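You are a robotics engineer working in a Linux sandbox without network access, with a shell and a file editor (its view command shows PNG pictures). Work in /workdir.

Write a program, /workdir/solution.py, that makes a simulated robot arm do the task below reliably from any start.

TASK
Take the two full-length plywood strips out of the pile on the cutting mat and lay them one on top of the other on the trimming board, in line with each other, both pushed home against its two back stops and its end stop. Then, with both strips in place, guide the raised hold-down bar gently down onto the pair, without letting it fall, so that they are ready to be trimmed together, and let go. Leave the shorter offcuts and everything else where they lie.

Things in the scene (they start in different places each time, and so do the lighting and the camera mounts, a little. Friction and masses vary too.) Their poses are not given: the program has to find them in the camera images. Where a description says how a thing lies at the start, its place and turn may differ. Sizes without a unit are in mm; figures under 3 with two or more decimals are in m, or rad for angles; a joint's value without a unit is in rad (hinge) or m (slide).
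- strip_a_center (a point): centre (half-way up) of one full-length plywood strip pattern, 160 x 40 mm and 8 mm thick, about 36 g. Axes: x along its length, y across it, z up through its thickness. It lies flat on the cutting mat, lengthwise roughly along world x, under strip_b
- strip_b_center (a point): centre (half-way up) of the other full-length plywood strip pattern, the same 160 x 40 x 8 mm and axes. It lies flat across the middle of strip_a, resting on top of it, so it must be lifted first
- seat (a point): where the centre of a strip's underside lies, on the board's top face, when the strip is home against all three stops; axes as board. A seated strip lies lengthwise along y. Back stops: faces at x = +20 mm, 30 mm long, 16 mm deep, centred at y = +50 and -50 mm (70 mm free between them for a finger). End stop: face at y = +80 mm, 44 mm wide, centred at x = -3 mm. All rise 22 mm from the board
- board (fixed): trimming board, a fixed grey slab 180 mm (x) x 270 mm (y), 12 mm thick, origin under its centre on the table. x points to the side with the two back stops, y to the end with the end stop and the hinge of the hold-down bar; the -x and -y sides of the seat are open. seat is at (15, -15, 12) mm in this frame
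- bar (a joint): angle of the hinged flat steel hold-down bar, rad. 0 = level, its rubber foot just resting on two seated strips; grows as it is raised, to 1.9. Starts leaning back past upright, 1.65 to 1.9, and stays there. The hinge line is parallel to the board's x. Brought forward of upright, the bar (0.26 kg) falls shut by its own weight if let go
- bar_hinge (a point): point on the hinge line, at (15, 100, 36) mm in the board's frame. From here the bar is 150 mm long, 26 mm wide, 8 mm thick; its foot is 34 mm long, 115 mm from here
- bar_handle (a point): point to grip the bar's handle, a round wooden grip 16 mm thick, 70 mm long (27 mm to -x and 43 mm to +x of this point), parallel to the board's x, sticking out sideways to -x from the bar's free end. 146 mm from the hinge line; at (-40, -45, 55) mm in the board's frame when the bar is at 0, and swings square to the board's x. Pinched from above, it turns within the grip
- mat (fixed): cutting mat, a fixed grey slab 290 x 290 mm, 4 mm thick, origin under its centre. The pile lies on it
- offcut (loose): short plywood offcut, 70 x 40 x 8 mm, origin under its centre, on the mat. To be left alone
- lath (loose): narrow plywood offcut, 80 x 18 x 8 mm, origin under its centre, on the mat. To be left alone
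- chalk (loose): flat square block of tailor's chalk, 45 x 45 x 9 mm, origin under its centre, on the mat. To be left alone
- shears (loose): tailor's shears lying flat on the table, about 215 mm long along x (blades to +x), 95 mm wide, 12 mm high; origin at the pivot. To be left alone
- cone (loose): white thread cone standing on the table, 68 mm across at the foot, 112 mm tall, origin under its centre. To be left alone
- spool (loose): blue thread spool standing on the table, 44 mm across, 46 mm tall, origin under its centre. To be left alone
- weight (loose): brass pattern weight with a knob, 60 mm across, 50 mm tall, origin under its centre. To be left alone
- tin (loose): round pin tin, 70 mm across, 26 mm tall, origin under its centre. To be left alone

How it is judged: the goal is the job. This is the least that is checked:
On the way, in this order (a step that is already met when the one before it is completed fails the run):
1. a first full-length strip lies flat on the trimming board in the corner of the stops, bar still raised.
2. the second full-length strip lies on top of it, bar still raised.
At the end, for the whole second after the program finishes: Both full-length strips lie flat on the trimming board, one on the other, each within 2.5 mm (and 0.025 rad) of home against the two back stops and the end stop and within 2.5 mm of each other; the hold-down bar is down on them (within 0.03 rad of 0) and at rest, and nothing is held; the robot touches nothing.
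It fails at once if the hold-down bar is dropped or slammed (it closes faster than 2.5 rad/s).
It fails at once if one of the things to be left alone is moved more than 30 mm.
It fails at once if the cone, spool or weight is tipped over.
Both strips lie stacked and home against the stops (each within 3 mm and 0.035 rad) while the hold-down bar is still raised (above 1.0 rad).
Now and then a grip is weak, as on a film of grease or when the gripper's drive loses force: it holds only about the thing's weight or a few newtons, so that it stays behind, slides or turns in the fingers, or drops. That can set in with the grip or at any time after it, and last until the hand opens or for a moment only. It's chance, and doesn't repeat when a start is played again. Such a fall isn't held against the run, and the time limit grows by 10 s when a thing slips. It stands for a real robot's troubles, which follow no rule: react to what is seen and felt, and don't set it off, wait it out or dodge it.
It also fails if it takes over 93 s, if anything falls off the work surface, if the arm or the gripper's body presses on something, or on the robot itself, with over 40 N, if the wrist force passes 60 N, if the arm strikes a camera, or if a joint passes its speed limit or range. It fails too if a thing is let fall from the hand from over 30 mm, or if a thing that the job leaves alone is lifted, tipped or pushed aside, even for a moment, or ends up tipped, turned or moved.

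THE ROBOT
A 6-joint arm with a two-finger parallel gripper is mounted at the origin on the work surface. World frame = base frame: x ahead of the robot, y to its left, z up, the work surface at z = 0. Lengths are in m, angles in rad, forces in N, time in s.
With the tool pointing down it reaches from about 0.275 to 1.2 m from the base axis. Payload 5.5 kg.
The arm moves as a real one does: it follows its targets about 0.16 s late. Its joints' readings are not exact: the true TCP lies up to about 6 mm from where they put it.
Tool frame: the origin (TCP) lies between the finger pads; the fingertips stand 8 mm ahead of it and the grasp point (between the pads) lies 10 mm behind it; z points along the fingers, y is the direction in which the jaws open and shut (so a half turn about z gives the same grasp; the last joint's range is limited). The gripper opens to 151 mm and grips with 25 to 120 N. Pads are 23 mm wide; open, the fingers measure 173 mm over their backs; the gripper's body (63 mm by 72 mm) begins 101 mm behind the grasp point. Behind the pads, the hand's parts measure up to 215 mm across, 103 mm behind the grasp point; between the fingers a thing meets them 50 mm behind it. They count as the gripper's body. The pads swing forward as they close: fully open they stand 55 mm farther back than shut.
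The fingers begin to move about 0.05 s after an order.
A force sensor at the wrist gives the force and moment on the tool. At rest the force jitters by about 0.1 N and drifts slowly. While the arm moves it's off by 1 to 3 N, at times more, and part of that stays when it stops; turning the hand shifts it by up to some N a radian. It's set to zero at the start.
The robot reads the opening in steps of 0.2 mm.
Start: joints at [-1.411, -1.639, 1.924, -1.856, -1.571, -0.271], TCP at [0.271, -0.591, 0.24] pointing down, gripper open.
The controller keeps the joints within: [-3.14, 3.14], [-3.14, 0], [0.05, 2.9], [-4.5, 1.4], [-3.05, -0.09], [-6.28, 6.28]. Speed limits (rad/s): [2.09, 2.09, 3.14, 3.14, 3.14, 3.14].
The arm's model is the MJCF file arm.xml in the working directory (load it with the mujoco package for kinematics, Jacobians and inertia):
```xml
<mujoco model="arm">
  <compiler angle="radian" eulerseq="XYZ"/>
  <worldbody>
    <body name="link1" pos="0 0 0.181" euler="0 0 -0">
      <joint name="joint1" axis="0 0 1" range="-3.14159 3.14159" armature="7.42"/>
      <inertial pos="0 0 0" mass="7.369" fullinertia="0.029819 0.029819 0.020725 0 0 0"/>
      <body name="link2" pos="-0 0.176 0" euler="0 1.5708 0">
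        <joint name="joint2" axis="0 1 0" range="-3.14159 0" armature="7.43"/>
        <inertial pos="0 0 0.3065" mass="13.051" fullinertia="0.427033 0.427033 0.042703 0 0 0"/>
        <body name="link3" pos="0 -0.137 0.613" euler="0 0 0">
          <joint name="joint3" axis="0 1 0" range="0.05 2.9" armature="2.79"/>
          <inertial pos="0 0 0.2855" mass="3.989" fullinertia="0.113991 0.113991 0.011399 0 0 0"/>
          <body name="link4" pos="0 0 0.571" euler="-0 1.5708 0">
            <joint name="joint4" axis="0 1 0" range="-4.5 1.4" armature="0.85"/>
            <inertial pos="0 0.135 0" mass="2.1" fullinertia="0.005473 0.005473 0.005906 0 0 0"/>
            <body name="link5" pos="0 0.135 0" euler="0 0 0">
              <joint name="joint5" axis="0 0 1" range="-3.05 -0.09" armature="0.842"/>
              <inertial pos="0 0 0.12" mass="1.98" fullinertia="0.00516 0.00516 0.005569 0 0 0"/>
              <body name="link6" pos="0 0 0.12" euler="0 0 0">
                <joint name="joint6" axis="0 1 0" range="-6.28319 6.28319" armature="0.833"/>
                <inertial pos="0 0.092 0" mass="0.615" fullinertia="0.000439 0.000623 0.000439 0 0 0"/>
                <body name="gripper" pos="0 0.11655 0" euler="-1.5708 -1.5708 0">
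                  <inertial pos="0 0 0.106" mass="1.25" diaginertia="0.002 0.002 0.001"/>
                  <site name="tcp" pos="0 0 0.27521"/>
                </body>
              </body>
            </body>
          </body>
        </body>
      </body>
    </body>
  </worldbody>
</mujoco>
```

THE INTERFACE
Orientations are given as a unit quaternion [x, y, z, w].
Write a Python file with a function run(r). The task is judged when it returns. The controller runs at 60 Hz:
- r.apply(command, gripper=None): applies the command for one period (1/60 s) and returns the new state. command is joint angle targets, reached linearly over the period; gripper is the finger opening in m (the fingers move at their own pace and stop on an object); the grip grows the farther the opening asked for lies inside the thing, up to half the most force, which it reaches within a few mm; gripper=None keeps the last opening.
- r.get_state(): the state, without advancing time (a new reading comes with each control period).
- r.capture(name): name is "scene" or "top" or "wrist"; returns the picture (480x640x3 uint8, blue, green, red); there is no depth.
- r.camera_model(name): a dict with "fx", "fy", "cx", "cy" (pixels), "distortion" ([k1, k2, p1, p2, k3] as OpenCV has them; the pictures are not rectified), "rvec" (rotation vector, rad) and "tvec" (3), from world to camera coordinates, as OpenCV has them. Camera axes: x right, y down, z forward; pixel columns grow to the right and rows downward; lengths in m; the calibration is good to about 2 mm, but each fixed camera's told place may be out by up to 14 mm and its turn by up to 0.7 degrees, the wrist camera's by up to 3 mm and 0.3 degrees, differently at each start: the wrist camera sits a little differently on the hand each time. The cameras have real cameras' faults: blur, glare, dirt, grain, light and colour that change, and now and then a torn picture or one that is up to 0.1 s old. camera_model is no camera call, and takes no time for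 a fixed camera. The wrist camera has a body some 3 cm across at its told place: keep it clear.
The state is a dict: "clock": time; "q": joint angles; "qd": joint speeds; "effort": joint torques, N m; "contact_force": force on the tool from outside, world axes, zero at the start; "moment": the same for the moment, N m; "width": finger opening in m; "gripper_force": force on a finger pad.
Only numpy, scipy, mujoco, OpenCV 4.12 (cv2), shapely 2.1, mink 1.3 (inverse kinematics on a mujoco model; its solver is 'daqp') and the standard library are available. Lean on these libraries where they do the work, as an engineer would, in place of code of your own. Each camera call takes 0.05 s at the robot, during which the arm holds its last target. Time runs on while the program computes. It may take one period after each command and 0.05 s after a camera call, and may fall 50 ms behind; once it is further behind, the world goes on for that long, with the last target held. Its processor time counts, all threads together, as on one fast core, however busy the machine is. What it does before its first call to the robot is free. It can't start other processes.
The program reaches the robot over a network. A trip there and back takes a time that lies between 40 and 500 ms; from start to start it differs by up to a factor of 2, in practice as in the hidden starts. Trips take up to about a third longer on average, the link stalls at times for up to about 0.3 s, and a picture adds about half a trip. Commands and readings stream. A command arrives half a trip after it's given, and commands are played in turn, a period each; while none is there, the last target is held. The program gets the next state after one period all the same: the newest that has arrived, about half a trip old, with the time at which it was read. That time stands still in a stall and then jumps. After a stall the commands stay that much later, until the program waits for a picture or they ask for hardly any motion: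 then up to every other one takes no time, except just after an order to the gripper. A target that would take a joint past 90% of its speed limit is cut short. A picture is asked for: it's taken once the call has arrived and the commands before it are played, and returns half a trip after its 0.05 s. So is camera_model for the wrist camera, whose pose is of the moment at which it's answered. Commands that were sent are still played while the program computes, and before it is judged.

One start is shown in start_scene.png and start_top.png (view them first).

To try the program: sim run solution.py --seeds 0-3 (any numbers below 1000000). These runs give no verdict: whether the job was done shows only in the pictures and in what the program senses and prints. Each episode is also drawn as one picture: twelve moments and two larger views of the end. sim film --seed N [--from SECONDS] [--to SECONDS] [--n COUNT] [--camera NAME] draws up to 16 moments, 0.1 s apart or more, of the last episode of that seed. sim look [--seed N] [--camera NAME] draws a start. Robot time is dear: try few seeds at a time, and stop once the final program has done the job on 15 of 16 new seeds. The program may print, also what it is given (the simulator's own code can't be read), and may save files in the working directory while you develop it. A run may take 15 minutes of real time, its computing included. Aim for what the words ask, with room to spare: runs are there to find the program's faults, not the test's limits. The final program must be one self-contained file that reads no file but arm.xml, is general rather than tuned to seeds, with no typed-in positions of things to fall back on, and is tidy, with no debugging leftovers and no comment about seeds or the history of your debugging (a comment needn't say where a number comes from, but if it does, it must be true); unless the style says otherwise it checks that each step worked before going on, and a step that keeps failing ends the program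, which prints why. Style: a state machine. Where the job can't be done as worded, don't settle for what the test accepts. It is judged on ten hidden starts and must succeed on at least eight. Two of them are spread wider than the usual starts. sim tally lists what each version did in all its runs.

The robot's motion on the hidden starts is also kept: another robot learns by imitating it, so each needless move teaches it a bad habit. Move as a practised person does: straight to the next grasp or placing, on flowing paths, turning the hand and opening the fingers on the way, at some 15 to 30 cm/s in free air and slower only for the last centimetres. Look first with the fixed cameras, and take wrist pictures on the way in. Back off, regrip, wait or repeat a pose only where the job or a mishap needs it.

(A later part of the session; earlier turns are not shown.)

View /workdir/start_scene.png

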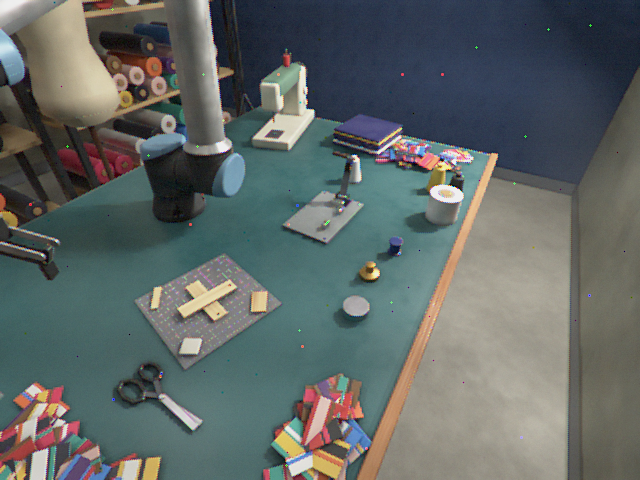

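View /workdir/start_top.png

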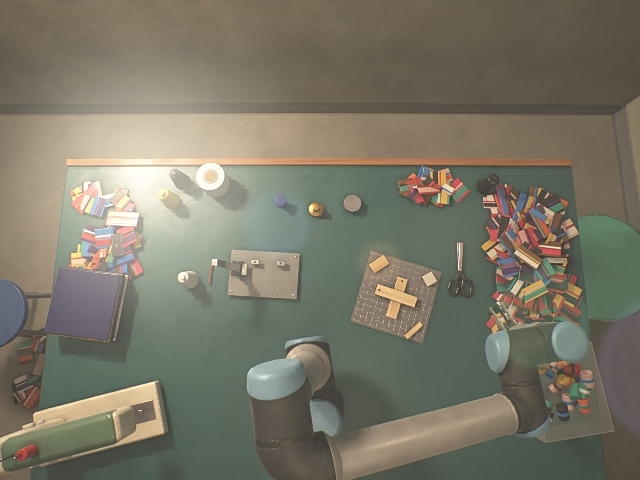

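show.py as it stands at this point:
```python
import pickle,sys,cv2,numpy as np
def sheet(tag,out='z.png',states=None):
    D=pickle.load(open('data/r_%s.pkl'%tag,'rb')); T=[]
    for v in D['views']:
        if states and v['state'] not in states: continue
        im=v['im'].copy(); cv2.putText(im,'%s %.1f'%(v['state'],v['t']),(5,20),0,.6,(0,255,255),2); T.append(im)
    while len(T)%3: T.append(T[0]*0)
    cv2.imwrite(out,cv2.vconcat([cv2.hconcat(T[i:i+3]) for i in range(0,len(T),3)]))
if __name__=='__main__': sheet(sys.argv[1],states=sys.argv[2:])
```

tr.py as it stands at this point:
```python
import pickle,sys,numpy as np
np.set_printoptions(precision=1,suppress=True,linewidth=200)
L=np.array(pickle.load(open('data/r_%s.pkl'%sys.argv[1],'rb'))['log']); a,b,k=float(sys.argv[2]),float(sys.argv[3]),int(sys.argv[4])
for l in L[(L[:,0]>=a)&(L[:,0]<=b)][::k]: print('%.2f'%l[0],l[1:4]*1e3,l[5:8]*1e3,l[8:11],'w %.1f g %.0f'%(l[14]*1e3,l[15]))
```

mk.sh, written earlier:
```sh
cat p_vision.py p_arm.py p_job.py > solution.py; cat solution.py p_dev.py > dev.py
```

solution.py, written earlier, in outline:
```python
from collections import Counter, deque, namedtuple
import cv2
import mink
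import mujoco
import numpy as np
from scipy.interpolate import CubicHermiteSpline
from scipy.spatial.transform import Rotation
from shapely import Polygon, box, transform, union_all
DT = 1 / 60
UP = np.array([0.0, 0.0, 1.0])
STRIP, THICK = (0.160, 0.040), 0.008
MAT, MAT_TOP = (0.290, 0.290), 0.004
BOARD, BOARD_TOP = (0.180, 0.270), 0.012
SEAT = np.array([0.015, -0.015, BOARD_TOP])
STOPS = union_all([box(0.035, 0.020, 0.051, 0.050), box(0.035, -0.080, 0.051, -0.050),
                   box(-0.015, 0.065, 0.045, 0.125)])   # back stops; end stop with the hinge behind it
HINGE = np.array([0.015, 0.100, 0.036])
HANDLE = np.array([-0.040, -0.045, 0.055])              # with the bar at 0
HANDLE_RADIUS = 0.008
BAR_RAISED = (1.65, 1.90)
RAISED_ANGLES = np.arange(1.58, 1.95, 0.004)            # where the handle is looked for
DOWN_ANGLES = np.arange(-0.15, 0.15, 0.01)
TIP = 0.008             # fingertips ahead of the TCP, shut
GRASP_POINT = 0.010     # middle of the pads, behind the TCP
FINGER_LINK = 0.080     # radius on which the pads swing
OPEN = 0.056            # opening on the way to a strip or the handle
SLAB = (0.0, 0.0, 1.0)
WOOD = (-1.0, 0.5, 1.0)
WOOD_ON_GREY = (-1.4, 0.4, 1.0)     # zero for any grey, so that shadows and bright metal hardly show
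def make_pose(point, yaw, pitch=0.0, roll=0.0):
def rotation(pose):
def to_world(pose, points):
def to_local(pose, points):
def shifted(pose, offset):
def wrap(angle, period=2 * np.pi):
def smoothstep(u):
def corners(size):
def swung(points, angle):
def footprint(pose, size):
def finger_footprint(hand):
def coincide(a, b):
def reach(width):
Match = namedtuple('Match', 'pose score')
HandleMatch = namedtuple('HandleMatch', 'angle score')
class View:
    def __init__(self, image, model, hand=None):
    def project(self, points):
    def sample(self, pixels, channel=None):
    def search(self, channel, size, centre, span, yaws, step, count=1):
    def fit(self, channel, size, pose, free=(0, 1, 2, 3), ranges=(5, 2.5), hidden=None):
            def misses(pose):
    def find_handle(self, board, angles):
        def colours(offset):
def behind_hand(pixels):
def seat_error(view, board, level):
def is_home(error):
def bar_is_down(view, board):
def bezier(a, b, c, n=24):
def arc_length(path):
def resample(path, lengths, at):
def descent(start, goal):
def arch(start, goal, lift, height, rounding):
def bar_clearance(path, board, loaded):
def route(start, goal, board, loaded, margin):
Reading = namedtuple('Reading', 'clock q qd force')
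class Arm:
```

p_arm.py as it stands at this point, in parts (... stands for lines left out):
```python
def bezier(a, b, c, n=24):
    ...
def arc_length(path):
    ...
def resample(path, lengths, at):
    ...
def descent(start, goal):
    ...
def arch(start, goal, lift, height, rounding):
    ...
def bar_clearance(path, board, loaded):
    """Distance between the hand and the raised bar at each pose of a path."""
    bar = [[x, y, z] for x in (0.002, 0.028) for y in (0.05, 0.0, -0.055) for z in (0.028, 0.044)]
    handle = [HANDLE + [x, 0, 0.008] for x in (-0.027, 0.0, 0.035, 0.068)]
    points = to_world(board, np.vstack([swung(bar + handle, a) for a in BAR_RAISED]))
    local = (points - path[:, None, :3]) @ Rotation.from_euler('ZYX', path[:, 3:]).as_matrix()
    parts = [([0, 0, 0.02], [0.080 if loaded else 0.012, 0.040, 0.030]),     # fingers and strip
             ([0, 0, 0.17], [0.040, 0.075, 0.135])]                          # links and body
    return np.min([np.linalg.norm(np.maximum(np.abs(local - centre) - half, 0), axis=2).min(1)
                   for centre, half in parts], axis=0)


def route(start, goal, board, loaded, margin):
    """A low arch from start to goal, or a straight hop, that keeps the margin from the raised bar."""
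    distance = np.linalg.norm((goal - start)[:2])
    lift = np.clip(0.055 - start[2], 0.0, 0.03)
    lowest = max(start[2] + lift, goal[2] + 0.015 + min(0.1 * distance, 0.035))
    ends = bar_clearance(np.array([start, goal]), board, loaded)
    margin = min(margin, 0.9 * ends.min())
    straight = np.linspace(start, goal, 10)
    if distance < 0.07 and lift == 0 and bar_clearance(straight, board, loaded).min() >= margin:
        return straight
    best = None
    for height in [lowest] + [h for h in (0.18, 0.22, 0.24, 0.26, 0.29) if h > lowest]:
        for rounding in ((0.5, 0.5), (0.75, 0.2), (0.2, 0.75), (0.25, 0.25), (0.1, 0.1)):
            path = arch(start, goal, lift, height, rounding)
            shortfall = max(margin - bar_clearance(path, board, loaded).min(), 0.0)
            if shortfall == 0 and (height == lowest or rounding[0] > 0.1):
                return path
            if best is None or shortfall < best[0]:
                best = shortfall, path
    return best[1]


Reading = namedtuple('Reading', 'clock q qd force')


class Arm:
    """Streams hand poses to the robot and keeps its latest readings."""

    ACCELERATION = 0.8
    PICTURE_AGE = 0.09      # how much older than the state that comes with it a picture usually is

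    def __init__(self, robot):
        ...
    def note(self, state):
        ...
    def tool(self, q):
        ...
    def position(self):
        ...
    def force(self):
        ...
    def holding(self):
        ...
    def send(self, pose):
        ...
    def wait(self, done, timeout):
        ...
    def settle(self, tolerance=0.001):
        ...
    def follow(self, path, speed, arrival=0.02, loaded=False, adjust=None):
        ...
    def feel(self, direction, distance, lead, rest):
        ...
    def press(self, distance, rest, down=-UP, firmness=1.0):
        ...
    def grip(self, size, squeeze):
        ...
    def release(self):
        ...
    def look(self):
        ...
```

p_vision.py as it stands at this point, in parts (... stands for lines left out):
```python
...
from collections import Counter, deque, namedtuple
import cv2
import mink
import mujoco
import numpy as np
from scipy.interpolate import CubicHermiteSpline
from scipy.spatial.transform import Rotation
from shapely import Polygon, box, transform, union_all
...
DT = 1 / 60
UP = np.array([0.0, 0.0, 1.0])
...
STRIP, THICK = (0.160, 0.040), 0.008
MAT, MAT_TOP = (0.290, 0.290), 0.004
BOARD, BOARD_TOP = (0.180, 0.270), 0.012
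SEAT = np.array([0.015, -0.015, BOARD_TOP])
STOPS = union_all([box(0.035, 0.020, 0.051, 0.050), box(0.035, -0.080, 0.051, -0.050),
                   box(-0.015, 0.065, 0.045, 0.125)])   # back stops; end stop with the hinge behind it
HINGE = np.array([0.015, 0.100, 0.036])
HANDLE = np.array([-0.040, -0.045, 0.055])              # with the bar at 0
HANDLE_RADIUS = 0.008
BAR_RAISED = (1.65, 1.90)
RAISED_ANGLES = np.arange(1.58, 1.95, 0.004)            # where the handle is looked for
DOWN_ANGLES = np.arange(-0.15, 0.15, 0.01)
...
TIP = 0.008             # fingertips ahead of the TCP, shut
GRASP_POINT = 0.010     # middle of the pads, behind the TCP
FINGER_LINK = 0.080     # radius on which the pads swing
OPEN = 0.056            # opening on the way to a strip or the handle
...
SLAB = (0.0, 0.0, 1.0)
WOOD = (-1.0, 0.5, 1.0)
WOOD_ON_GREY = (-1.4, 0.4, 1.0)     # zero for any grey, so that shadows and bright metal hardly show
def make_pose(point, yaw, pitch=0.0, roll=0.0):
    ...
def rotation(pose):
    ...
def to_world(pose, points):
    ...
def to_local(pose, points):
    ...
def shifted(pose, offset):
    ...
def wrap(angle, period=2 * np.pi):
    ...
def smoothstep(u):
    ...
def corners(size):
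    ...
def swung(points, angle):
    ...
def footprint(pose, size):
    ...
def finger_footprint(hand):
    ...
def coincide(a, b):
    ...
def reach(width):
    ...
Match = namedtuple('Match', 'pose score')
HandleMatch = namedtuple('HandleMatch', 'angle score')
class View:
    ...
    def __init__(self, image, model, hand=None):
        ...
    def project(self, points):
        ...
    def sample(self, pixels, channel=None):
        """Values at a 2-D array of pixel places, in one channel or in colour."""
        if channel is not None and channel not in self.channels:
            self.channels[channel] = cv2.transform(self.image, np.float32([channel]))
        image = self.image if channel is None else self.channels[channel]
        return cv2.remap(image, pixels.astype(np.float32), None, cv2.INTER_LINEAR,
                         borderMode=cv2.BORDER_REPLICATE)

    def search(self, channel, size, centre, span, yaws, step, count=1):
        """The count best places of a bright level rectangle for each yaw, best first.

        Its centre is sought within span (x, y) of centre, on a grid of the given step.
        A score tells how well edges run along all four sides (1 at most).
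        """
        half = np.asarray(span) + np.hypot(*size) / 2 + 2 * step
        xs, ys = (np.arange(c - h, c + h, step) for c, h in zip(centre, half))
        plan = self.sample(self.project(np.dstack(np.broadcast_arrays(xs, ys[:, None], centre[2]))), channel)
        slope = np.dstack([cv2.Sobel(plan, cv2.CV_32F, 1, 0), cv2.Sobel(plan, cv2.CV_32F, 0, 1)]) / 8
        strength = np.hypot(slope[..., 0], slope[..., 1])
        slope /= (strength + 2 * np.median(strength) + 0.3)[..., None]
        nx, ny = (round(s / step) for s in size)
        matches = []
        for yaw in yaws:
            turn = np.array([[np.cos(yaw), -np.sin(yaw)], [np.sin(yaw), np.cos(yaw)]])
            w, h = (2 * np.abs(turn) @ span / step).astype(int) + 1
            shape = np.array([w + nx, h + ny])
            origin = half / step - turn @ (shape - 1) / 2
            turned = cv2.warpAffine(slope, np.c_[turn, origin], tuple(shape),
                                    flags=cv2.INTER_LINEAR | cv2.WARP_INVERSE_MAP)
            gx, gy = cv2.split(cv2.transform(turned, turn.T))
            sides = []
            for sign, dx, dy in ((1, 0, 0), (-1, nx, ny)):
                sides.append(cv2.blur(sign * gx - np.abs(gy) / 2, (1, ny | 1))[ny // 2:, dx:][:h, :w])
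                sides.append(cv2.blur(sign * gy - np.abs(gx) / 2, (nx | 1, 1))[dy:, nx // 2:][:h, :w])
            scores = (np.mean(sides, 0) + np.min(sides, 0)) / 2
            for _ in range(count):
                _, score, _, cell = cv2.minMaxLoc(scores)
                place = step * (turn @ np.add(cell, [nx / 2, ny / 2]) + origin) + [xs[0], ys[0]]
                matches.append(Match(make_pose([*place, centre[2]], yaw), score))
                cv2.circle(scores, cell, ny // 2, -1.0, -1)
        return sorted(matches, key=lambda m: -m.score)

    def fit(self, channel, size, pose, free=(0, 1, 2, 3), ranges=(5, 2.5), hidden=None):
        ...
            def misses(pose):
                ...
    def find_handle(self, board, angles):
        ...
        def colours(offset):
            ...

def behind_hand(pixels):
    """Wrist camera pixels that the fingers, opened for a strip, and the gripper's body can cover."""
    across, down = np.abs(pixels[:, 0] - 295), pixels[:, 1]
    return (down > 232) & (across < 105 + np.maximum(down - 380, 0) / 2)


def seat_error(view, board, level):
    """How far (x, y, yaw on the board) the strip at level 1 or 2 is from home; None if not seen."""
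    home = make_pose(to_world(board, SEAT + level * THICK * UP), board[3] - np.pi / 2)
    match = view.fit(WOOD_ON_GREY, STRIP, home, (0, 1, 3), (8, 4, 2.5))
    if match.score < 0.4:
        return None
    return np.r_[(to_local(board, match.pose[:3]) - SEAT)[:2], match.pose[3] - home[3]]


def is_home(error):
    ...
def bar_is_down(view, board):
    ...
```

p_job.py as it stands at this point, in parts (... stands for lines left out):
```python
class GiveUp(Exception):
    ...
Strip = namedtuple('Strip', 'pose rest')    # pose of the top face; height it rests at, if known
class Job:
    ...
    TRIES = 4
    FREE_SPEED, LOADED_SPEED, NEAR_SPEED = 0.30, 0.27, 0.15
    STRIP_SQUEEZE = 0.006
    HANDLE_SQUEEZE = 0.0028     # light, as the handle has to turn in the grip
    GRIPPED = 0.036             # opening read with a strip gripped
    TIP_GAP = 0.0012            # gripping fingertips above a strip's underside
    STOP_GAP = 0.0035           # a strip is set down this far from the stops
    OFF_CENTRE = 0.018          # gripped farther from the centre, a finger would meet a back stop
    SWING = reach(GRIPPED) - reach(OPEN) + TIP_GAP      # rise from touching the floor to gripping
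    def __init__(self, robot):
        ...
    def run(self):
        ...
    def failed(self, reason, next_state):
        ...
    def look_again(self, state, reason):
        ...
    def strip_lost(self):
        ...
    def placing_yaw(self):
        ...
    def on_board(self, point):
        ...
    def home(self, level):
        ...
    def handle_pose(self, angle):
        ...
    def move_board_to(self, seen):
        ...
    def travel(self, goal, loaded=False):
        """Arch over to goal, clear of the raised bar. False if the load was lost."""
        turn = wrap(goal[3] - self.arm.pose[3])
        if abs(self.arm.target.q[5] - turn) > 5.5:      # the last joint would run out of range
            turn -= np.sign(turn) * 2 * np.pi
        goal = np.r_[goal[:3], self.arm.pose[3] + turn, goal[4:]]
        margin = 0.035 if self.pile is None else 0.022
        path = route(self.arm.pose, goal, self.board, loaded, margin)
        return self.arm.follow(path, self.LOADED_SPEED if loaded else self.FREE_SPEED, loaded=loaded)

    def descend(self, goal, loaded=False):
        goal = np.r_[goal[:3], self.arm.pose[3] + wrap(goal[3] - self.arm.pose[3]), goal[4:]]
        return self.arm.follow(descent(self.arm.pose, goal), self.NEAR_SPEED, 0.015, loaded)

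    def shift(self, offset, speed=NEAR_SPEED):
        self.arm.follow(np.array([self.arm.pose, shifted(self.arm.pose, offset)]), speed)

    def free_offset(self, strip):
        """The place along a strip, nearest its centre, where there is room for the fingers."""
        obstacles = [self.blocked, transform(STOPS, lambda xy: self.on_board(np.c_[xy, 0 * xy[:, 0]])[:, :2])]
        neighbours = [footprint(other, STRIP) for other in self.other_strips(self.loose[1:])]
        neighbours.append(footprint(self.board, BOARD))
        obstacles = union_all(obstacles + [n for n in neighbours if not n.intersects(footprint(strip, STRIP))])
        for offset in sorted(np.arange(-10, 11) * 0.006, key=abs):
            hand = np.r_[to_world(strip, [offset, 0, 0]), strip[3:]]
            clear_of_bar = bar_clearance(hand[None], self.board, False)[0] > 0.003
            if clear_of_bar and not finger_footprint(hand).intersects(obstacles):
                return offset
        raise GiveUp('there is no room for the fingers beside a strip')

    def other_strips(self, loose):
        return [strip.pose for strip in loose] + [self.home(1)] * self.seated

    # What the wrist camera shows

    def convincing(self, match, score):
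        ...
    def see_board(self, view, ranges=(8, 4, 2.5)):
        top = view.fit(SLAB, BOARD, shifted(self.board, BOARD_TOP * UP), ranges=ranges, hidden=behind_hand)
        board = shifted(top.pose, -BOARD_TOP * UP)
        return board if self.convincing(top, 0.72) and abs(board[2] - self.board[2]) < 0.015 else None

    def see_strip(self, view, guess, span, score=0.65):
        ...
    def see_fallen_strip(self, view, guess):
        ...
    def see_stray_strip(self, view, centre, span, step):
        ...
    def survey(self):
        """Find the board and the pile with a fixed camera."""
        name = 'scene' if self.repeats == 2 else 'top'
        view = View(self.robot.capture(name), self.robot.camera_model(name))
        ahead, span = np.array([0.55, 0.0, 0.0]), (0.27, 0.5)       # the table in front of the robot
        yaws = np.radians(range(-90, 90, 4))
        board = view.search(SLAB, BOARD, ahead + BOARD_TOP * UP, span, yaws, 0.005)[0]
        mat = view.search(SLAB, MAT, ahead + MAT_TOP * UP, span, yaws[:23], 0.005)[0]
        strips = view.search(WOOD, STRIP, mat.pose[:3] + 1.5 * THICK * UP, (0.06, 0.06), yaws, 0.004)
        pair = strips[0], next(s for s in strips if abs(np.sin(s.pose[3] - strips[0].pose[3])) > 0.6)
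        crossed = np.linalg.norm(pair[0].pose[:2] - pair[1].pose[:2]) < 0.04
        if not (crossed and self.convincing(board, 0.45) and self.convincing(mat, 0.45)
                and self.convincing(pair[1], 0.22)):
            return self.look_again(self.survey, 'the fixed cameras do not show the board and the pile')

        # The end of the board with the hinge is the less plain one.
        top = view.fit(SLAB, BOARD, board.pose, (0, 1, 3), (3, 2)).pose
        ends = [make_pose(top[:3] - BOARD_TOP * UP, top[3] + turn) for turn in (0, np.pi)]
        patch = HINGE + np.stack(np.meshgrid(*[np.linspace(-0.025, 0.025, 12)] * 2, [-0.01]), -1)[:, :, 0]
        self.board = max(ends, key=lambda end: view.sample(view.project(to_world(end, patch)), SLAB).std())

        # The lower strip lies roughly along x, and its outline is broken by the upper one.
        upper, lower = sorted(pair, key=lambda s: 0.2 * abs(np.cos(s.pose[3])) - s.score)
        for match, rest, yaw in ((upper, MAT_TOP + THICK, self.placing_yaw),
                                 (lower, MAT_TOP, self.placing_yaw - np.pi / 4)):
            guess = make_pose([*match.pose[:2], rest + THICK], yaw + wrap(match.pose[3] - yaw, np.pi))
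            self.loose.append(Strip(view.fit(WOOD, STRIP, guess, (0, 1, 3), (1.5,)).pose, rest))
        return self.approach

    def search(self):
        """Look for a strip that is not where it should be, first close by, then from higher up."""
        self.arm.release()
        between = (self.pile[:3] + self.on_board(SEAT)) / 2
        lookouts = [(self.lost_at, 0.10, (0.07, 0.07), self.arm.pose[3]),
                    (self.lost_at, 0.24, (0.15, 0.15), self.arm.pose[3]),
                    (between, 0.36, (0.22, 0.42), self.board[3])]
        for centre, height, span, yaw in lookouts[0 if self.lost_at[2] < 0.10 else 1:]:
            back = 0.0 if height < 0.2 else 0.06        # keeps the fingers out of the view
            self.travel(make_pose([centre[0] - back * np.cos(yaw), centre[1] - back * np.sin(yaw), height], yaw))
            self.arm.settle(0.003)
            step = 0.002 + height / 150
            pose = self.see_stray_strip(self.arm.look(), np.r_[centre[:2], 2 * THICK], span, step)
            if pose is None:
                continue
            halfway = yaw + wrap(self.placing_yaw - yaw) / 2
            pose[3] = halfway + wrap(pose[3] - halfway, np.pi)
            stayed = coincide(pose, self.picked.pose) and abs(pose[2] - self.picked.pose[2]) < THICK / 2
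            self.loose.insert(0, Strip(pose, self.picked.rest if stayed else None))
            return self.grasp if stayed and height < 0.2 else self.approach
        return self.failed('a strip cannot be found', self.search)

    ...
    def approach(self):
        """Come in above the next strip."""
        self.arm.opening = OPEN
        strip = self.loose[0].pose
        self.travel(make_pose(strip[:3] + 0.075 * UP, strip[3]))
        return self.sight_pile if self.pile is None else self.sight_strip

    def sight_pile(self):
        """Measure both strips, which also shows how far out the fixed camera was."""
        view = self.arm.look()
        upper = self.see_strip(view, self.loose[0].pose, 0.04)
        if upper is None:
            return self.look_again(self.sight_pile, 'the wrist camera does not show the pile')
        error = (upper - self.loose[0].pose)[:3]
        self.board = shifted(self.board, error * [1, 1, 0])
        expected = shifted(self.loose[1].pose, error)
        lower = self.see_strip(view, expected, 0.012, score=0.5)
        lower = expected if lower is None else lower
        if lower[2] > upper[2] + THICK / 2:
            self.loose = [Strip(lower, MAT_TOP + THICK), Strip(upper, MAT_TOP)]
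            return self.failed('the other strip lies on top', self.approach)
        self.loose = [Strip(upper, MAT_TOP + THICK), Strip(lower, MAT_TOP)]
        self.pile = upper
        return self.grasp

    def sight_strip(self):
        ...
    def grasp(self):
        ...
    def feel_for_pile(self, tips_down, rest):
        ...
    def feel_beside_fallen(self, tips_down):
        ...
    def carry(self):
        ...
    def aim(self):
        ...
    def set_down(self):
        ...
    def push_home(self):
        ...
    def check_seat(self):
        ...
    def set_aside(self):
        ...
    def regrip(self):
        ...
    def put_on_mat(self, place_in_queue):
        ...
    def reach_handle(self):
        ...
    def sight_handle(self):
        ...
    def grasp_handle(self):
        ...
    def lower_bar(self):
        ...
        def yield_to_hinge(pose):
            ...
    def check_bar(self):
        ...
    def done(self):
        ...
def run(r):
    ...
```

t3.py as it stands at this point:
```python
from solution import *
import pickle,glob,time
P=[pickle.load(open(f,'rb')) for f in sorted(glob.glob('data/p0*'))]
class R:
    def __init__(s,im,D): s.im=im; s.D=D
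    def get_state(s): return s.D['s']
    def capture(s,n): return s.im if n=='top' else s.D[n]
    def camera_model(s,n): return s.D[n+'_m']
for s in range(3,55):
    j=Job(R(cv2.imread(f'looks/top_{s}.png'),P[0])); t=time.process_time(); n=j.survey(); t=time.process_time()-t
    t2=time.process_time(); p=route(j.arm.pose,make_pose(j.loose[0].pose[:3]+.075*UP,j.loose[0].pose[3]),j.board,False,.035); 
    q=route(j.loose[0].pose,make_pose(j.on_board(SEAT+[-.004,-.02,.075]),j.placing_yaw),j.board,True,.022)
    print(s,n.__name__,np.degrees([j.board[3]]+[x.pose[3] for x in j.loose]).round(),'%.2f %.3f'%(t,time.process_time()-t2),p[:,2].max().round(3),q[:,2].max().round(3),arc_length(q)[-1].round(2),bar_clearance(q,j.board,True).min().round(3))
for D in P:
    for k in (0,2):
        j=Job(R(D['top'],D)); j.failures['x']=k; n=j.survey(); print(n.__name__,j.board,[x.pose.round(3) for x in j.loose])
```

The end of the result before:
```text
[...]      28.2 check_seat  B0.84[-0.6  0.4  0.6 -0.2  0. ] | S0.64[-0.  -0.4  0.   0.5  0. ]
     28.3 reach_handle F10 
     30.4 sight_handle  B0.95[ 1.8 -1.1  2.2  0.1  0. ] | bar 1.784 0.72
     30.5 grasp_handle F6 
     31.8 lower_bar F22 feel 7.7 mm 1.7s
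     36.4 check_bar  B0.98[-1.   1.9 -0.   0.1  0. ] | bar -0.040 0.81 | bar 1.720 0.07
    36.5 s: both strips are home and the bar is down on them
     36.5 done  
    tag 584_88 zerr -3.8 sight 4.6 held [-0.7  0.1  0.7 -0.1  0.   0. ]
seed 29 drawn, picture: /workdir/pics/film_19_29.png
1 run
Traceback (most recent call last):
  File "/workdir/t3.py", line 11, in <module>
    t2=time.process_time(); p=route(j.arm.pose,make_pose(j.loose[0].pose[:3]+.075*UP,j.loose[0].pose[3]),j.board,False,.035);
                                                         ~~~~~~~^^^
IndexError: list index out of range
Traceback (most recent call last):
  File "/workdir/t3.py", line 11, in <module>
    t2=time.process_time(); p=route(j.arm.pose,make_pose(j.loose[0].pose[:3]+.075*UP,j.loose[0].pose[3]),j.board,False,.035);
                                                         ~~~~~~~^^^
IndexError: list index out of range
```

```bash
cd /workdir; sim film --seed 19 --from 8.2 --to 11.1 --n 12; python show.py 485_203; python tr.py 485_203 10.3 11.1 3; python -c "
from solution import *
import pickle,glob
D=pickle.load(open('data/r_485_203.pkl','rb'));print(D['views'][-1]['board'])
m=pickle.load(open(glob.glob('data/p0_0*')[0],'rb'))['top_m']
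for s in (9,11,54,18,37):
  view=View(cv2.imread(f'looks/top_{s}.png'),m);ahead, span = np.array([0.55, 0.0, 0.0]), (0.27, 0.5);yaws = np.radians(range(-90, 90, 4))
  board = view.search(SLAB, BOARD, ahead + BOARD_TOP * UP, span, yaws, 0.005)[0]
  mat = view.search(SLAB, MAT, ahead + MAT_TOP * UP, span, yaws[:23], 0.005)[0]
  strips = view.search(WOOD, STRIP, mat.pose[:3] + 1.5 * THICK * UP, (0.06, 0.06), yaws, 0.004)
  pair = strips[0], next(s for s in strips if abs(np.sin(s.pose[3] - strips[0].pose[3])) > 0.6)
  print(board.score,mat.score,pair)
"
```

View /workdir/z.png

```text
picture: /workdir/pics/part_0_19.png
10.31 [ 444.4 -155.3  240. ] [ 444.3 -155.4  242.4] [-0.  -0.7 -1. ] w 56.0 g 0
10.53 [ 445.  -155.3  238.3] [ 444.3 -155.3  240.1] [ 0.6  0.1 -0.4] w 56.0 g 0
10.58 [ 446.2 -155.2  234.7] [ 444.3 -155.3  240. ] [ 0.2 -0.2 -0. ] w 56.0 g 0
10.62 [ 448.2 -155.2  229.2] [ 444.5 -155.3  239.8] [ 0.1 -0.1  0.3] w 56.0 g 0
10.68 [ 450.8 -155.1  221.8] [ 445.1 -155.4  238.4] [ 0.1 -0.   0.5] w 56.0 g 0
10.73 [ 454.  -155.1  212.6] [ 446.1 -155.4  235.8] [-0.2 -0.1  1. ] w 56.0 g 0
10.78 [ 457.9 -155.   201.5] [ 447.7 -155.5  231.6] [0.1 0.4 1.1] w 56.0 g 0
10.83 [ 462.5 -154.9  188.5] [ 449.9 -155.5  225.6] [0.1 0.3 1.1] w 56.0 g 0
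10.88 [ 467.5 -154.7  174.4] [ 452.7 -155.5  217.8] [ 0.2 -0.4  0.9] w 56.0 g 0
10.93 [ 472.4 -154.6  160.3] [ 456.2 -155.5  208.2] [0.1 0.2 0.6] w 56.0 g 0
10.98 [ 477.4 -154.5  146.2] [ 460.3 -155.5  196.8] [-0.1 -0.8  0.3] w 56.0 g 0
11.03 [ 482.3 -154.4  132.2] [ 464.7 -155.4  184.2] [-4.1  2.9 26.2] w 56.0 g 16
[ 0.41698986 -0.29183829 -0.00365602 -0.12549134  0.          0.        ]
0.5851202607154846 0.7042402029037476 (Match(pose=array([ 0.57591095,  0.25741825,  0.016     , -1.29154365,  0.        ,
        0.        ]), score=0.24406108260154724), Match(pose=array([0.57467622, 0.24918334, 0.016     , 0.03490659, 0.        ,
       0.        ]), score=0.19926129281520844))
0.7076308727264404 0.6838825941085815 (Match(pose=array([ 0.42372939, -0.2187369 ,  0.016     ,  1.15191731,  0.        ,
        0.        ]), score=0.436506450176239), Match(pose=array([ 0.43165108, -0.21569605,  0.016     , -0.45378561,  0.        ,
        0.        ]), score=0.4260139465332031))
0.7360683679580688 0.7924093008041382 (Match(pose=array([ 0.56893288,  0.16648303,  0.016     , -1.50098316,  0.        ,
        0.        ]), score=0.3578670024871826), Match(pose=array([ 0.57847649,  0.16053068,  0.016     , -0.31415927,  0.        ,
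        0.        ]), score=0.33882471919059753))
0.7305971384048462 0.816749095916748 (Match(pose=array([ 0.48090643,  0.17254953,  0.016     , -0.03490659,  0.        ,
        0.        ]), score=0.4641965329647064), Match(pose=array([0.49416631, 0.179409  , 0.016     , 1.43116999, 0.        ,
       0.        ]), score=0.30172646045684814))
0.8121217489242554 0.7589983940124512 (Match(pose=array([ 0.40247702,  0.25809995,  0.016     , -0.45378561,  0.        ,
        0.        ]), score=0.4762302041053772), Match(pose=array([0.39965091, 0.2570188 , 0.016     , 1.15191731, 0.        ,
       0.        ]), score=0.43172702193260193))
```

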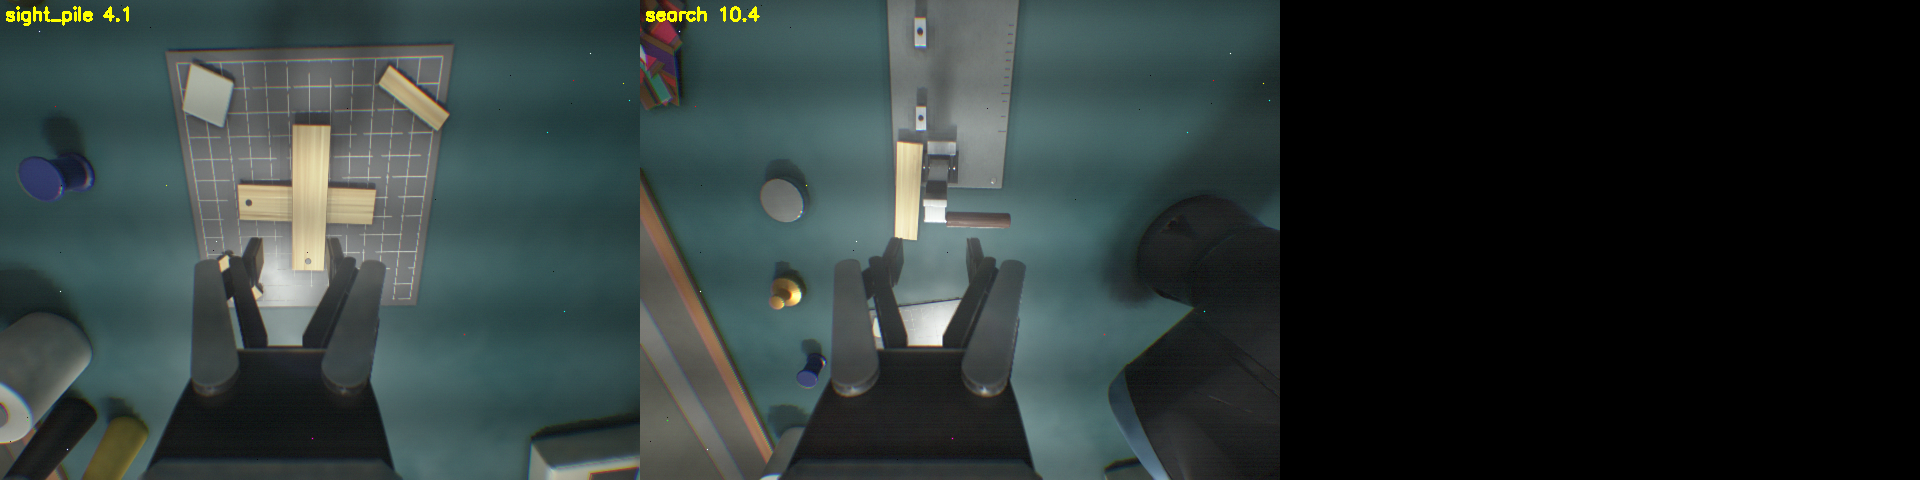

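```bash
cd /workdir; python - <<'E'
def sub(s,a,b):
    assert s.count(a)==1,(s.count(a),a)
    return s.replace(a,b)
s=open('p_arm.py').read()
s=sub(s,"[0.040, 0.075, 0.135])]                          # links","[0.037, 0.058, 0.135])]                          # links")
a=s.index("def route("); b=s.index("Reading = ")
s=s[:a]+'''def route(start, goal, board, loaded, margin):
    """A straight hop or a low arch from start to goal that stays clear of the raised bar, or None."""
    distance = np.linalg.norm((goal - start)[:2])
    lift = np.clip(0.055 - start[2], 0.0, 0.03)
    lowest = max(start[2] + lift, goal[2] + 0.015 + min(0.1 * distance, 0.035))
    heights = [lowest] + [h for h in (0.18, 0.22, 0.24, 0.26, 0.29) if h > lowest]
    roundings = [(0.5, 0.5), (0.75, 0.2), (0.2, 0.75), (0.25, 0.25)]
    shapes = [*product(heights, roundings), (heights[-1], (0.02, 0.02))]
    hop = [np.linspace(start, goal, 20)] if distance < 0.07 and lift == 0 else []

    # Close to the bar the hand cannot keep the whole margin, but it must not get closer still.
    at_start, at_goal = bar_clearance(np.array([start, goal]), board, loaded)
    if at_goal < 0.005:
        return None
    margin = min(margin, 0.8 * at_start, 0.8 * at_goal)
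    paths = chain(hop, (arch(start, goal, lift, *shape) for shape in shapes))
    return next((path for path in paths if bar_clearance(path, board, loaded).min() >= margin), None)


'''+s[b:]
open('p_arm.py','w').write(s)

s=open('p_vision.py').read()
s=sub(s,"namedtuple\n\nimport cv2","namedtuple\nfrom itertools import chain, product\n\nimport cv2")
s=sub(s,"def seat_error(",'''def find_pile(view, centre, step):
    """The two crossed strips near centre, the upper one first, or None."""
    strips = view.search(WOOD, STRIP, centre, (0.06, 0.06), np.radians(range(-90, 90, 3)), step)
    pair = strips[0], next(s for s in strips if abs(np.sin(s.pose[3] - strips[0].pose[3])) > 0.6)
    if pair[1].score < 0.15 or np.linalg.norm(pair[0].pose[:2] - pair[1].pose[:2]) > 0.04:
        return None
    # The lower strip lies roughly along x, and its outline is broken by the upper one.
    return [s.pose for s in sorted(pair, key=lambda s: 0.2 * abs(np.cos(s.pose[3])) - s.score)]


def seat_error(''')
open('p_vision.py','w').write(s)

s=open('p_job.py').read()
s=sub(s,"""        return self.arm.follow(path, self.LOADED""","""        if path is None:
            raise GiveUp('the raised bar is in the way of the hand')
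        return self.arm.follow(path, self.LOADED""")
s=sub(s,"""            hand = np.r_[to_world(strip, [offset, 0, 0]), strip[3:]]
            clear_of_bar = bar_clearance(hand[None], self.board, False)[0] > 0.003
            if clear_of_bar and not finger_footprint(hand).intersects(obstacles):
""","""            hand = np.r_[to_world(strip, [offset, 0, 0]), strip[3:]]
            if self.open_from_above(hand) and not finger_footprint(hand).intersects(obstacles):
""")
s=sub(s,'''    def free_offset(''','''    def open_from_above(self, hand):
        """Whether the raised bar lets the hand come straight down to a pose."""
        return bar_clearance(np.linspace(hand, shifted(hand, 0.2 * UP), 6), self.board, False).min() > 0.006

    def free_offset(''')
s=sub(s,"""        strip = self.loose[0].pose
        self.travel(make_pose(strip[:3] + 0.075 * UP, strip[3]))
""","""        strip = self.loose[0].pose
        offset = 0.0 if self.pile is None else self.free_offset(strip)
        self.travel(make_pose(to_world(strip, [offset, 0, 0]) + 0.075 * UP, strip[3]))
""")
s=sub(s,"""        for centre, height, span, yaw in lookouts[0 if self.lost_at[2] < 0.10 else 1:]:
""","""        low = self.lost_at[2] < 0.10 and self.open_from_above(make_pose(self.lost_at, self.arm.pose[3]))
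        for centre, height, span, yaw in lookouts[0 if low else 1:]:
""")
s=sub(s,"return self.grasp if stayed and height < 0.2 else self.approach","return self.grasp if stayed and height < 0.2 and self.picked.rest is not None else self.approach")
a=s.index("        strips = view.search(WOOD, STRIP, mat.pose"); b=s.index("        # The end of the board")
s=s[:a]+'''        middle = mat.pose[:3] + 1.5 * THICK * UP
        pile = find_pile(view, middle, 0.004)
        if not (self.convincing(board, 0.45) and self.convincing(mat, 0.45)) or (pile is None and self.repeats == 0):
            return self.look_again(self.survey, 'the fixed cameras do not show the board and the mat')

'''+s[b:]
a=s.index("        # The lower strip lies roughly"); b=s.index("    def search(self")
s=s[:a]+'''        if pile is None:        # left for the wrist camera to find on the mat
            self.expect_pile(make_pose(middle, np.pi / 2), make_pose(middle, 0.0))
        else:
            self.expect_pile(*(view.fit(WOOD, STRIP, pose, (0, 1, 3), (1.5,)).pose for pose in pile))
        return self.approach

'''+s[b:]
s=sub(s,'''    def other_strips(''','''    def expect_pile(self, upper, lower):
        """Queue the crossed strips, each with the heading that spares the hand a long turn."""
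        self.loose = [Strip(make_pose([*pose[:2], rest + THICK], yaw + wrap(pose[3] - yaw, np.pi)), rest)
                      for pose, rest, yaw in ((upper, MAT_TOP + THICK, self.placing_yaw),
                                              (lower, MAT_TOP, self.placing_yaw - np.pi / 4))]

    def other_strips(''')
s=sub(s,"""        if upper is None:
            return self.look_again(self.sight_pile, 'the wrist camera does not show the pile')
""","""        if upper is None:
            pile = find_pile(view, self.loose[0].pose[:3], 0.003) if self.repeats else None
            if pile is None:
                return self.look_again(self.sight_pile, 'the wrist camera does not show the pile')
            self.expect_pile(*pile)
            return self.failed('the pile does not lie as expected', self.approach)
""")
s=sub(s,"            self.loose = [Strip(lower, MAT_TOP + THICK), Strip(upper, MAT_TOP)]\n","            self.expect_pile(lower, upper)\n")
s=sub(s,"""        top = view.fit(SLAB, BOARD, shifted(self.board, BOARD_TOP * UP), ranges=ranges, hidden=behind_hand)
""","""        guess = shifted(self.board, BOARD_TOP * UP)
        if self.repeats % 2:        # it may be farther off than the fit can reach
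            guess = view.search(SLAB, BOARD, guess[:3], (0.035, 0.035), [guess[3]], 0.003)[0].pose
        top = view.fit(SLAB, BOARD, guess, ranges=ranges, hidden=behind_hand)
""")
open('p_job.py','w').write(s)
E
. ./mk.sh; sed -i "s/j.failures\['x'\]=k/j.repeats=k/" t3.py; python t3.py | cut -c1-100
mkf a "(lambda j,s,p: s=='carry' and j.seated==0 and p[1]<.13,14),(lambda j,s,p: s=='set_down' and j.seated==1 and p[2]<.06,14)"
mkf b "(lambda j,s,p: s=='carry' and j.seated==1 and p[1]<.07,14)"
mkf c "(lambda j,s,p: s=='carry' and j.seated==0 and p[1]<.2,14),(lambda j,s,p: s=='lower_bar' and p[2]<.075,16)"
(sim run dev_a.py --seeds 19 > a.log &  sim run dev_b.py --seeds 20 > b.log & sim run dev_c.py --seeds 22 > c.log ; wait); cat a.log b.log c.log | cut -c1-330
```

```text
3 approach [  -1. -105. -190.] 0.18 0.011 0.24 0.24 0.76 0.027
4 approach [  -9.  -84. -192.] 0.18 0.002 0.24 0.137 0.45 0.051
5 approach [  -4.  -95. -184.] 0.16 0.008 0.24 0.24 0.77 0.027
6 approach [  -4. -114. -205.] 0.21 0.002 0.24 0.136 0.44 0.051
7 approach [  -7.  -90. -205.] 0.23 0.012 0.24 0.24 0.66 0.033
8 approach [   2. -110. -202.] 0.18 0.002 0.24 0.137 0.46 0.051
9 approach [   5.  -73. -175.] 0.17 0.010 0.24 0.24 0.66 0.028
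10 approach [  -9.  -73. -149.] 0.18 0.002 0.24 0.134 0.43 0.051
11 approach [  -9. -116. -207.] 0.18 0.002 0.24 0.137 0.53 0.051
12 approach [  -7.  -82. -183.] 0.17 0.009 0.24 0.24 0.84 0.023
13 approach [  -5. -111. -216.] 0.18 0.009 0.24 0.24 0.71 0.029
14 approach [   4.  -94. -170.] 0.18 0.009 0.24 0.24 0.65 0.029
15 approach [ -10.  -85. -170.] 0.18 0.002 0.24 0.137 0.59 0.051
16 approach [  -3.  -67. -174.] 0.18 0.009 0.24 0.24 0.78 0.025
17 approach [  -4.  -86. -193.] 0.20 0.002 0.24 0.137 0.45 0.051
18 approach [ -10.  -97. -183.] 0.20 0.010 0.24 0.24 0.72 0.03
19 approach [  -9.  -92. -182.] 0.17 0.010 0.24 0.24 0.76 0.026
20 approach [  -1.  -64. -171.] 0.17 0.011 0.24 0.24 0.66 0.029
21 approach [  -7. -110. -173.] 0.17 0.002 0.24 0.137 0.63 0.051
22 approach [   2.  -75. -163.] 0.19 0.009 0.24 0.24 0.66 0.028
23 approach [  -9. -104. -210.] 0.19 0.002 0.24 0.132 0.39 0.051
24 approach [  -3. -102. -161.] 0.17 0.009 0.24 0.24 0.77 0.026
25 approach [  -2.  -79. -177.] 0.17 0.002 0.24 0.135 0.43 0.051
26 approach [   1.  -81. -157.] 0.18 0.002 0.24 0.135 0.43 0.051
27 approach [  -5. -105. -191.] 0.16 0.010 0.24 0.24 0.67 0.029
28 approach [ -10.  -65. -133.] 0.16 0.001 0.24 0.137 0.49 0.051
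29 approach [  -4.  -44. -129.] 0.18 0.002 0.24 0.137 0.51 0.051
30 approach [   2. -109. -190.] 0.18 0.002 0.24 0.137 0.45 0.051
31 approach [  -3.  -91. -167.] 0.18 0.013 0.24 0.24 0.66 0.03
32 approach [  -3.  -80. -163.] 0.20 0.010 0.24 0.24 0.68 0.031
33 approach [  -7.  -99. -212.] 0.21 0.016 0.24 0.24 0.73 0.028
34 approach [   0.  -87. -182.] 0.17 0.002 0.24 0.132 0.4 0.051
35 approach [   7.  -93. -150.] 0.21 0.010 0.24 0.24 0.76 0.027
36 approach [  -4.  -94. -168.] 0.18 0.002 0.24 0.137 0.47 0.051
37 approach [   3. -113. -205.] 0.18 0.008 0.24 0.24 0.78 0.025
38 approach [   0.  -92. -171.] 0.17 0.002 0.24 0.137 0.48 0.051
39 approach [  -4.  -84. -186.] 0.16 0.008 0.24 0.24 0.73 0.03
40 approach [  -8. -130. -205.] 0.16 0.008 0.24 0.24 0.69 0.033
41 approach [   4.  -93. -203.] 0.18 0.002 0.24 0.137 0.48 0.051
42 approach [   1.  -67. -154.] 0.19 0.002 0.24 0.136 0.44 0.051
43 approach [   4. -102. -194.] 0.19 0.002 0.24 0.137 0.59 0.051
44 approach [   9.  -84. -169.] 0.18 0.001 0.24 0.137 0.48 0.051
45 approach [   4.  -87. -180.] 0.17 0.002 0.24 0.137 0.51 0.051
46 approach [   1. -122. -187.] 0.19 0.002 0.24 0.137 0.51 0.051
47 approach [  -6.  -85. -167.] 0.20 0.003 0.24 0.137 0.53 0.051
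48 approach [   1.  -53. -150.] 0.19 0.002 0.24 0.137 0.46 0.051
49 approach [   2. -107. -185.] 0.18 0.002 0.24 0.134 0.42 0.051
50 approach [   7.  -84. -183.] 0.19 0.002 0.24 0.135 0.43 0.051
51 approach [  -7. -107. -199.] 0.20 0.012 0.24 0.24 0.65 0.03
52 approach [  -9.  -96. -199.] 0.19 0.011 0.24 0.24 0.65 0.03
53 approach [   7.  -60. -160.] 0.22 0.011 0.24 0.24 0.67 0.03
54 approach [   1.  -85. -197.] 0.20 0.009 0.24 0.24 0.7 0.03
approach [ 0.5738172  -0.1744262   0.          0.13522545  0.          0.        ] [array([ 0.424,  
approach [ 0.59429274 -0.20417961  0.          0.13796994  0.          0.        ] [array([ 0.438,  
approach [ 0.53117813  0.25314147  0.         -0.12609879  0.          0.        ] [array([ 0.609, -
approach [ 0.50770825  0.26035256  0.         -0.11633323  0.          0.        ] [array([ 0.588, -
approach [ 0.50040063 -0.23145147  0.          0.02941396  0.          0.        ] [array([ 0.436,  
approach [ 0.50339414 -0.22203747  0.          0.02767274  0.          0.        ] [array([ 0.437,  
approach [ 0.50947227  0.25734421  0.         -0.15502524  0.          0.        ] [array([ 0.416, -
approach [ 0.48553602  0.27622339  0.         -0.15103869  0.          0.        ] [array([ 0.39 , -
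seed 19: stopped at 16.16 s: the force at the wrist passed 60 N (16.16 s, 0.18 s of it while the program computed)
  peaks (forces smoothed over 0.04 s; joint_speed as a share of its limit): {'wrist_N': 76.77, 'joint_speed': 0.5}
  printed:
      0.0 survey  
      0.0 approach F3 
      3.8 sight_pile  S0.98[-1.1  1.7 -4.3 -1.2  0. ] | S0.80[ 0.7 -0.8  1.1 -1.1  0. ]
      4.1 grasp F20 feel 2.4 mm 0.7s
       INJECT 0 8.2 [  9.5 129.1 243.3]
    8.9 s: a strip slipped from the fingers
      6.2 carry F19 
      8.9 search F4 S0.00[ 0.5  0.6 16.2 -0.9  0. ] | S0.85[  0.7  -3.5 169.7  -1.    0. ] | S0.48[ -1.8   1.5 -27.6  -5.4   0. ] | S0.90[ -7.9  -2.4 165.6  10.9   0. ] | S0.00[ 1.2  0.7 -6.3 -4.6  0. ] | S0.43[  1.4  14.5 -18.8 -11.2   0. ] | S1.00[ -3.4   2.5 -10.4  -0.1   0. ] | S0.45[  2.9   9.8 -26.1   5.5   0. ] | S0.47[  
     12.3 approach F3 
     14.4 sight_strip F1 S0.57[-0.8 -6.2  6.   1.2  0. ] | S0.56[ 2.  -0.1  0.6  0.1  1. ]
     14.8 sight_strip  S0.42[-3.7 -5.1  2.2 -0.2  0. ] | S0.34[-56.2   3.7 -38.5  -1.1 -34.3]
     14.9 sight_strip  S0.26[ 3.5 -3.5 12.4 -2.7  0. ] | S0.44[-29.6   0.4 -19.8   2.6 -19.4]
     15.1 grasp F43 
    tag 485_203 zerr -3.6 sight -0.6 held None
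seed 19 drawn, picture: /workdir/pics/film_22_19.png
1 run
seed 20: stopped at 28.03 s: the force at the wrist passed 60 N (28.03 s, 0.12 s of it while the program computed)
  peaks (forces smoothed over 0.04 s; joint_speed as a share of its limit): {'wrist_N': 64.64, 'joint_speed': 0.44}
  printed:
      0.0 survey  
      0.0 approach F2 
      3.3 sight_pile  S1.00[ 0.1  0.6 -0.9 -0.3  0. ] | S0.68[-0.7  1.3 -1.2 -0.5  0. ]
      3.6 grasp F29 feel 5.7 mm 1.4s
      6.4 carry F17 
      9.3 aim  B1.00[-1.2  6.  -0.1 -0.5  0. ] | S0.72[ 0.2  0.2 -1.3  0.1  0. ]
      9.5 set_down F10 feel 2.3 mm 0.7s
     11.0 push_home F21 feel 3.5 mm 0.5s | feel 3.1 mm 0.4s
     12.0 check_seat  B0.90[-0.7 -0.2 -0.7  0.3  0. ] | S0.75[ 0.5 -0.6  0.  -0.4  0. ]
     12.2 approach F7 
     14.8 sight_strip  S1.00[0.5 0.1 0.5 0.3 0. ]
     15.0 grasp F18 
       INJECT 0 18.1 [  3.4  67.3 243.5]
    18.7 s: a strip slipped from the fingers
     16.2 carry F27 
     18.7 search F4 S1.00[  2.4   1.8 -10.1  -0.1   0. ] | S0.93[-2.2  4.9 12.6  0.2  0. ] | S1.00[  7.8   3.  -10.3  11.9   0. ] | S1.00[  8.6   2.6 -10.3 -12.1   0. ] | S0.41[  6.5  17.9 -28.6  -0.8   0. ] | S0.00[ 4.4 -7.7 20.3 -3.6  0. ]
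     20.0 approach F3 
     21.4 sight_strip F1 S1.00[1.2 0.2 1.4 0.1 0. ] | S1.00[-0.  0. -0.  0.  0.]
     21.8 grasp F23 feel 11.5 mm 2.2s
     25.3 carry F10 
     26.8 aim  B1.00[ 1.1 -0.1 -0.9 -0.2  0. ] | S0.77[ 0.2  1.1 -5.1  0.1  0. ] | S0.57[ 0.4 -0.7  0.  -0.2  0. ]
     27.0 set_down F65 
    tag 506_78 zerr -3.6 sight 2.7 held [-19.1   0.2  -1.3   0.1   0.    0. ]
seed 20 drawn, picture: /workdir/pics/film_20_20.png
1 run
seed 22: ran (17.54 s, 0.14 s of it while the program computed)
  peaks (forces smoothed over 0.04 s; joint_speed as a share of its limit): {'wrist_N': 18.48, 'joint_speed': 0.3}
  printed:
      0.0 survey  
      0.0 approach F3 
      3.8 sight_pile  S1.00[-0.5  1.4 -6.6  0.3  0. ] | S0.75[ 0.5 -0.6 -0.2 -0.   0. ]
      3.9 grasp F22 feel 0.8 mm 0.9s
       INJECT 0 7.5 [  8.6 199.3 232.2]
    8.4 s: a strip slipped from the fingers
      6.2 carry F12 
      8.4 search F3 S0.67[ 0.9 -6.1 19.1  4.5  0. ] | S0.70[ 0.1 -0.3 -1.7 -3.9  0. ] | S0.00[-5.9 -0.8 16.2  0.3  0. ] | S0.00[ 1.   3.1 14.4  0.2  0. ] | S0.68[-7.7 -4.5 19.2 -7.4  0. ] | S0.00[ 3.7  2.4 -1.5 -1.4  0. ]
     10.2 approach F2 
     11.2 sight_strip F1 S0.69[ 0.4 -5.  -0.6 -0.3  0. ] | S0.70[ 0.2  0.1 -2.5  0.2  4.4]
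     11.6 grasp F7 feel None mm 3.2s
     16.2 carry  
    GIVE UP the raised bar is in the way of the hand
    tag 597_173 zerr -3.8 sight -2.8 held None
seed 22 drawn, picture: /workdir/pics/film_21_22.png
1 run
```

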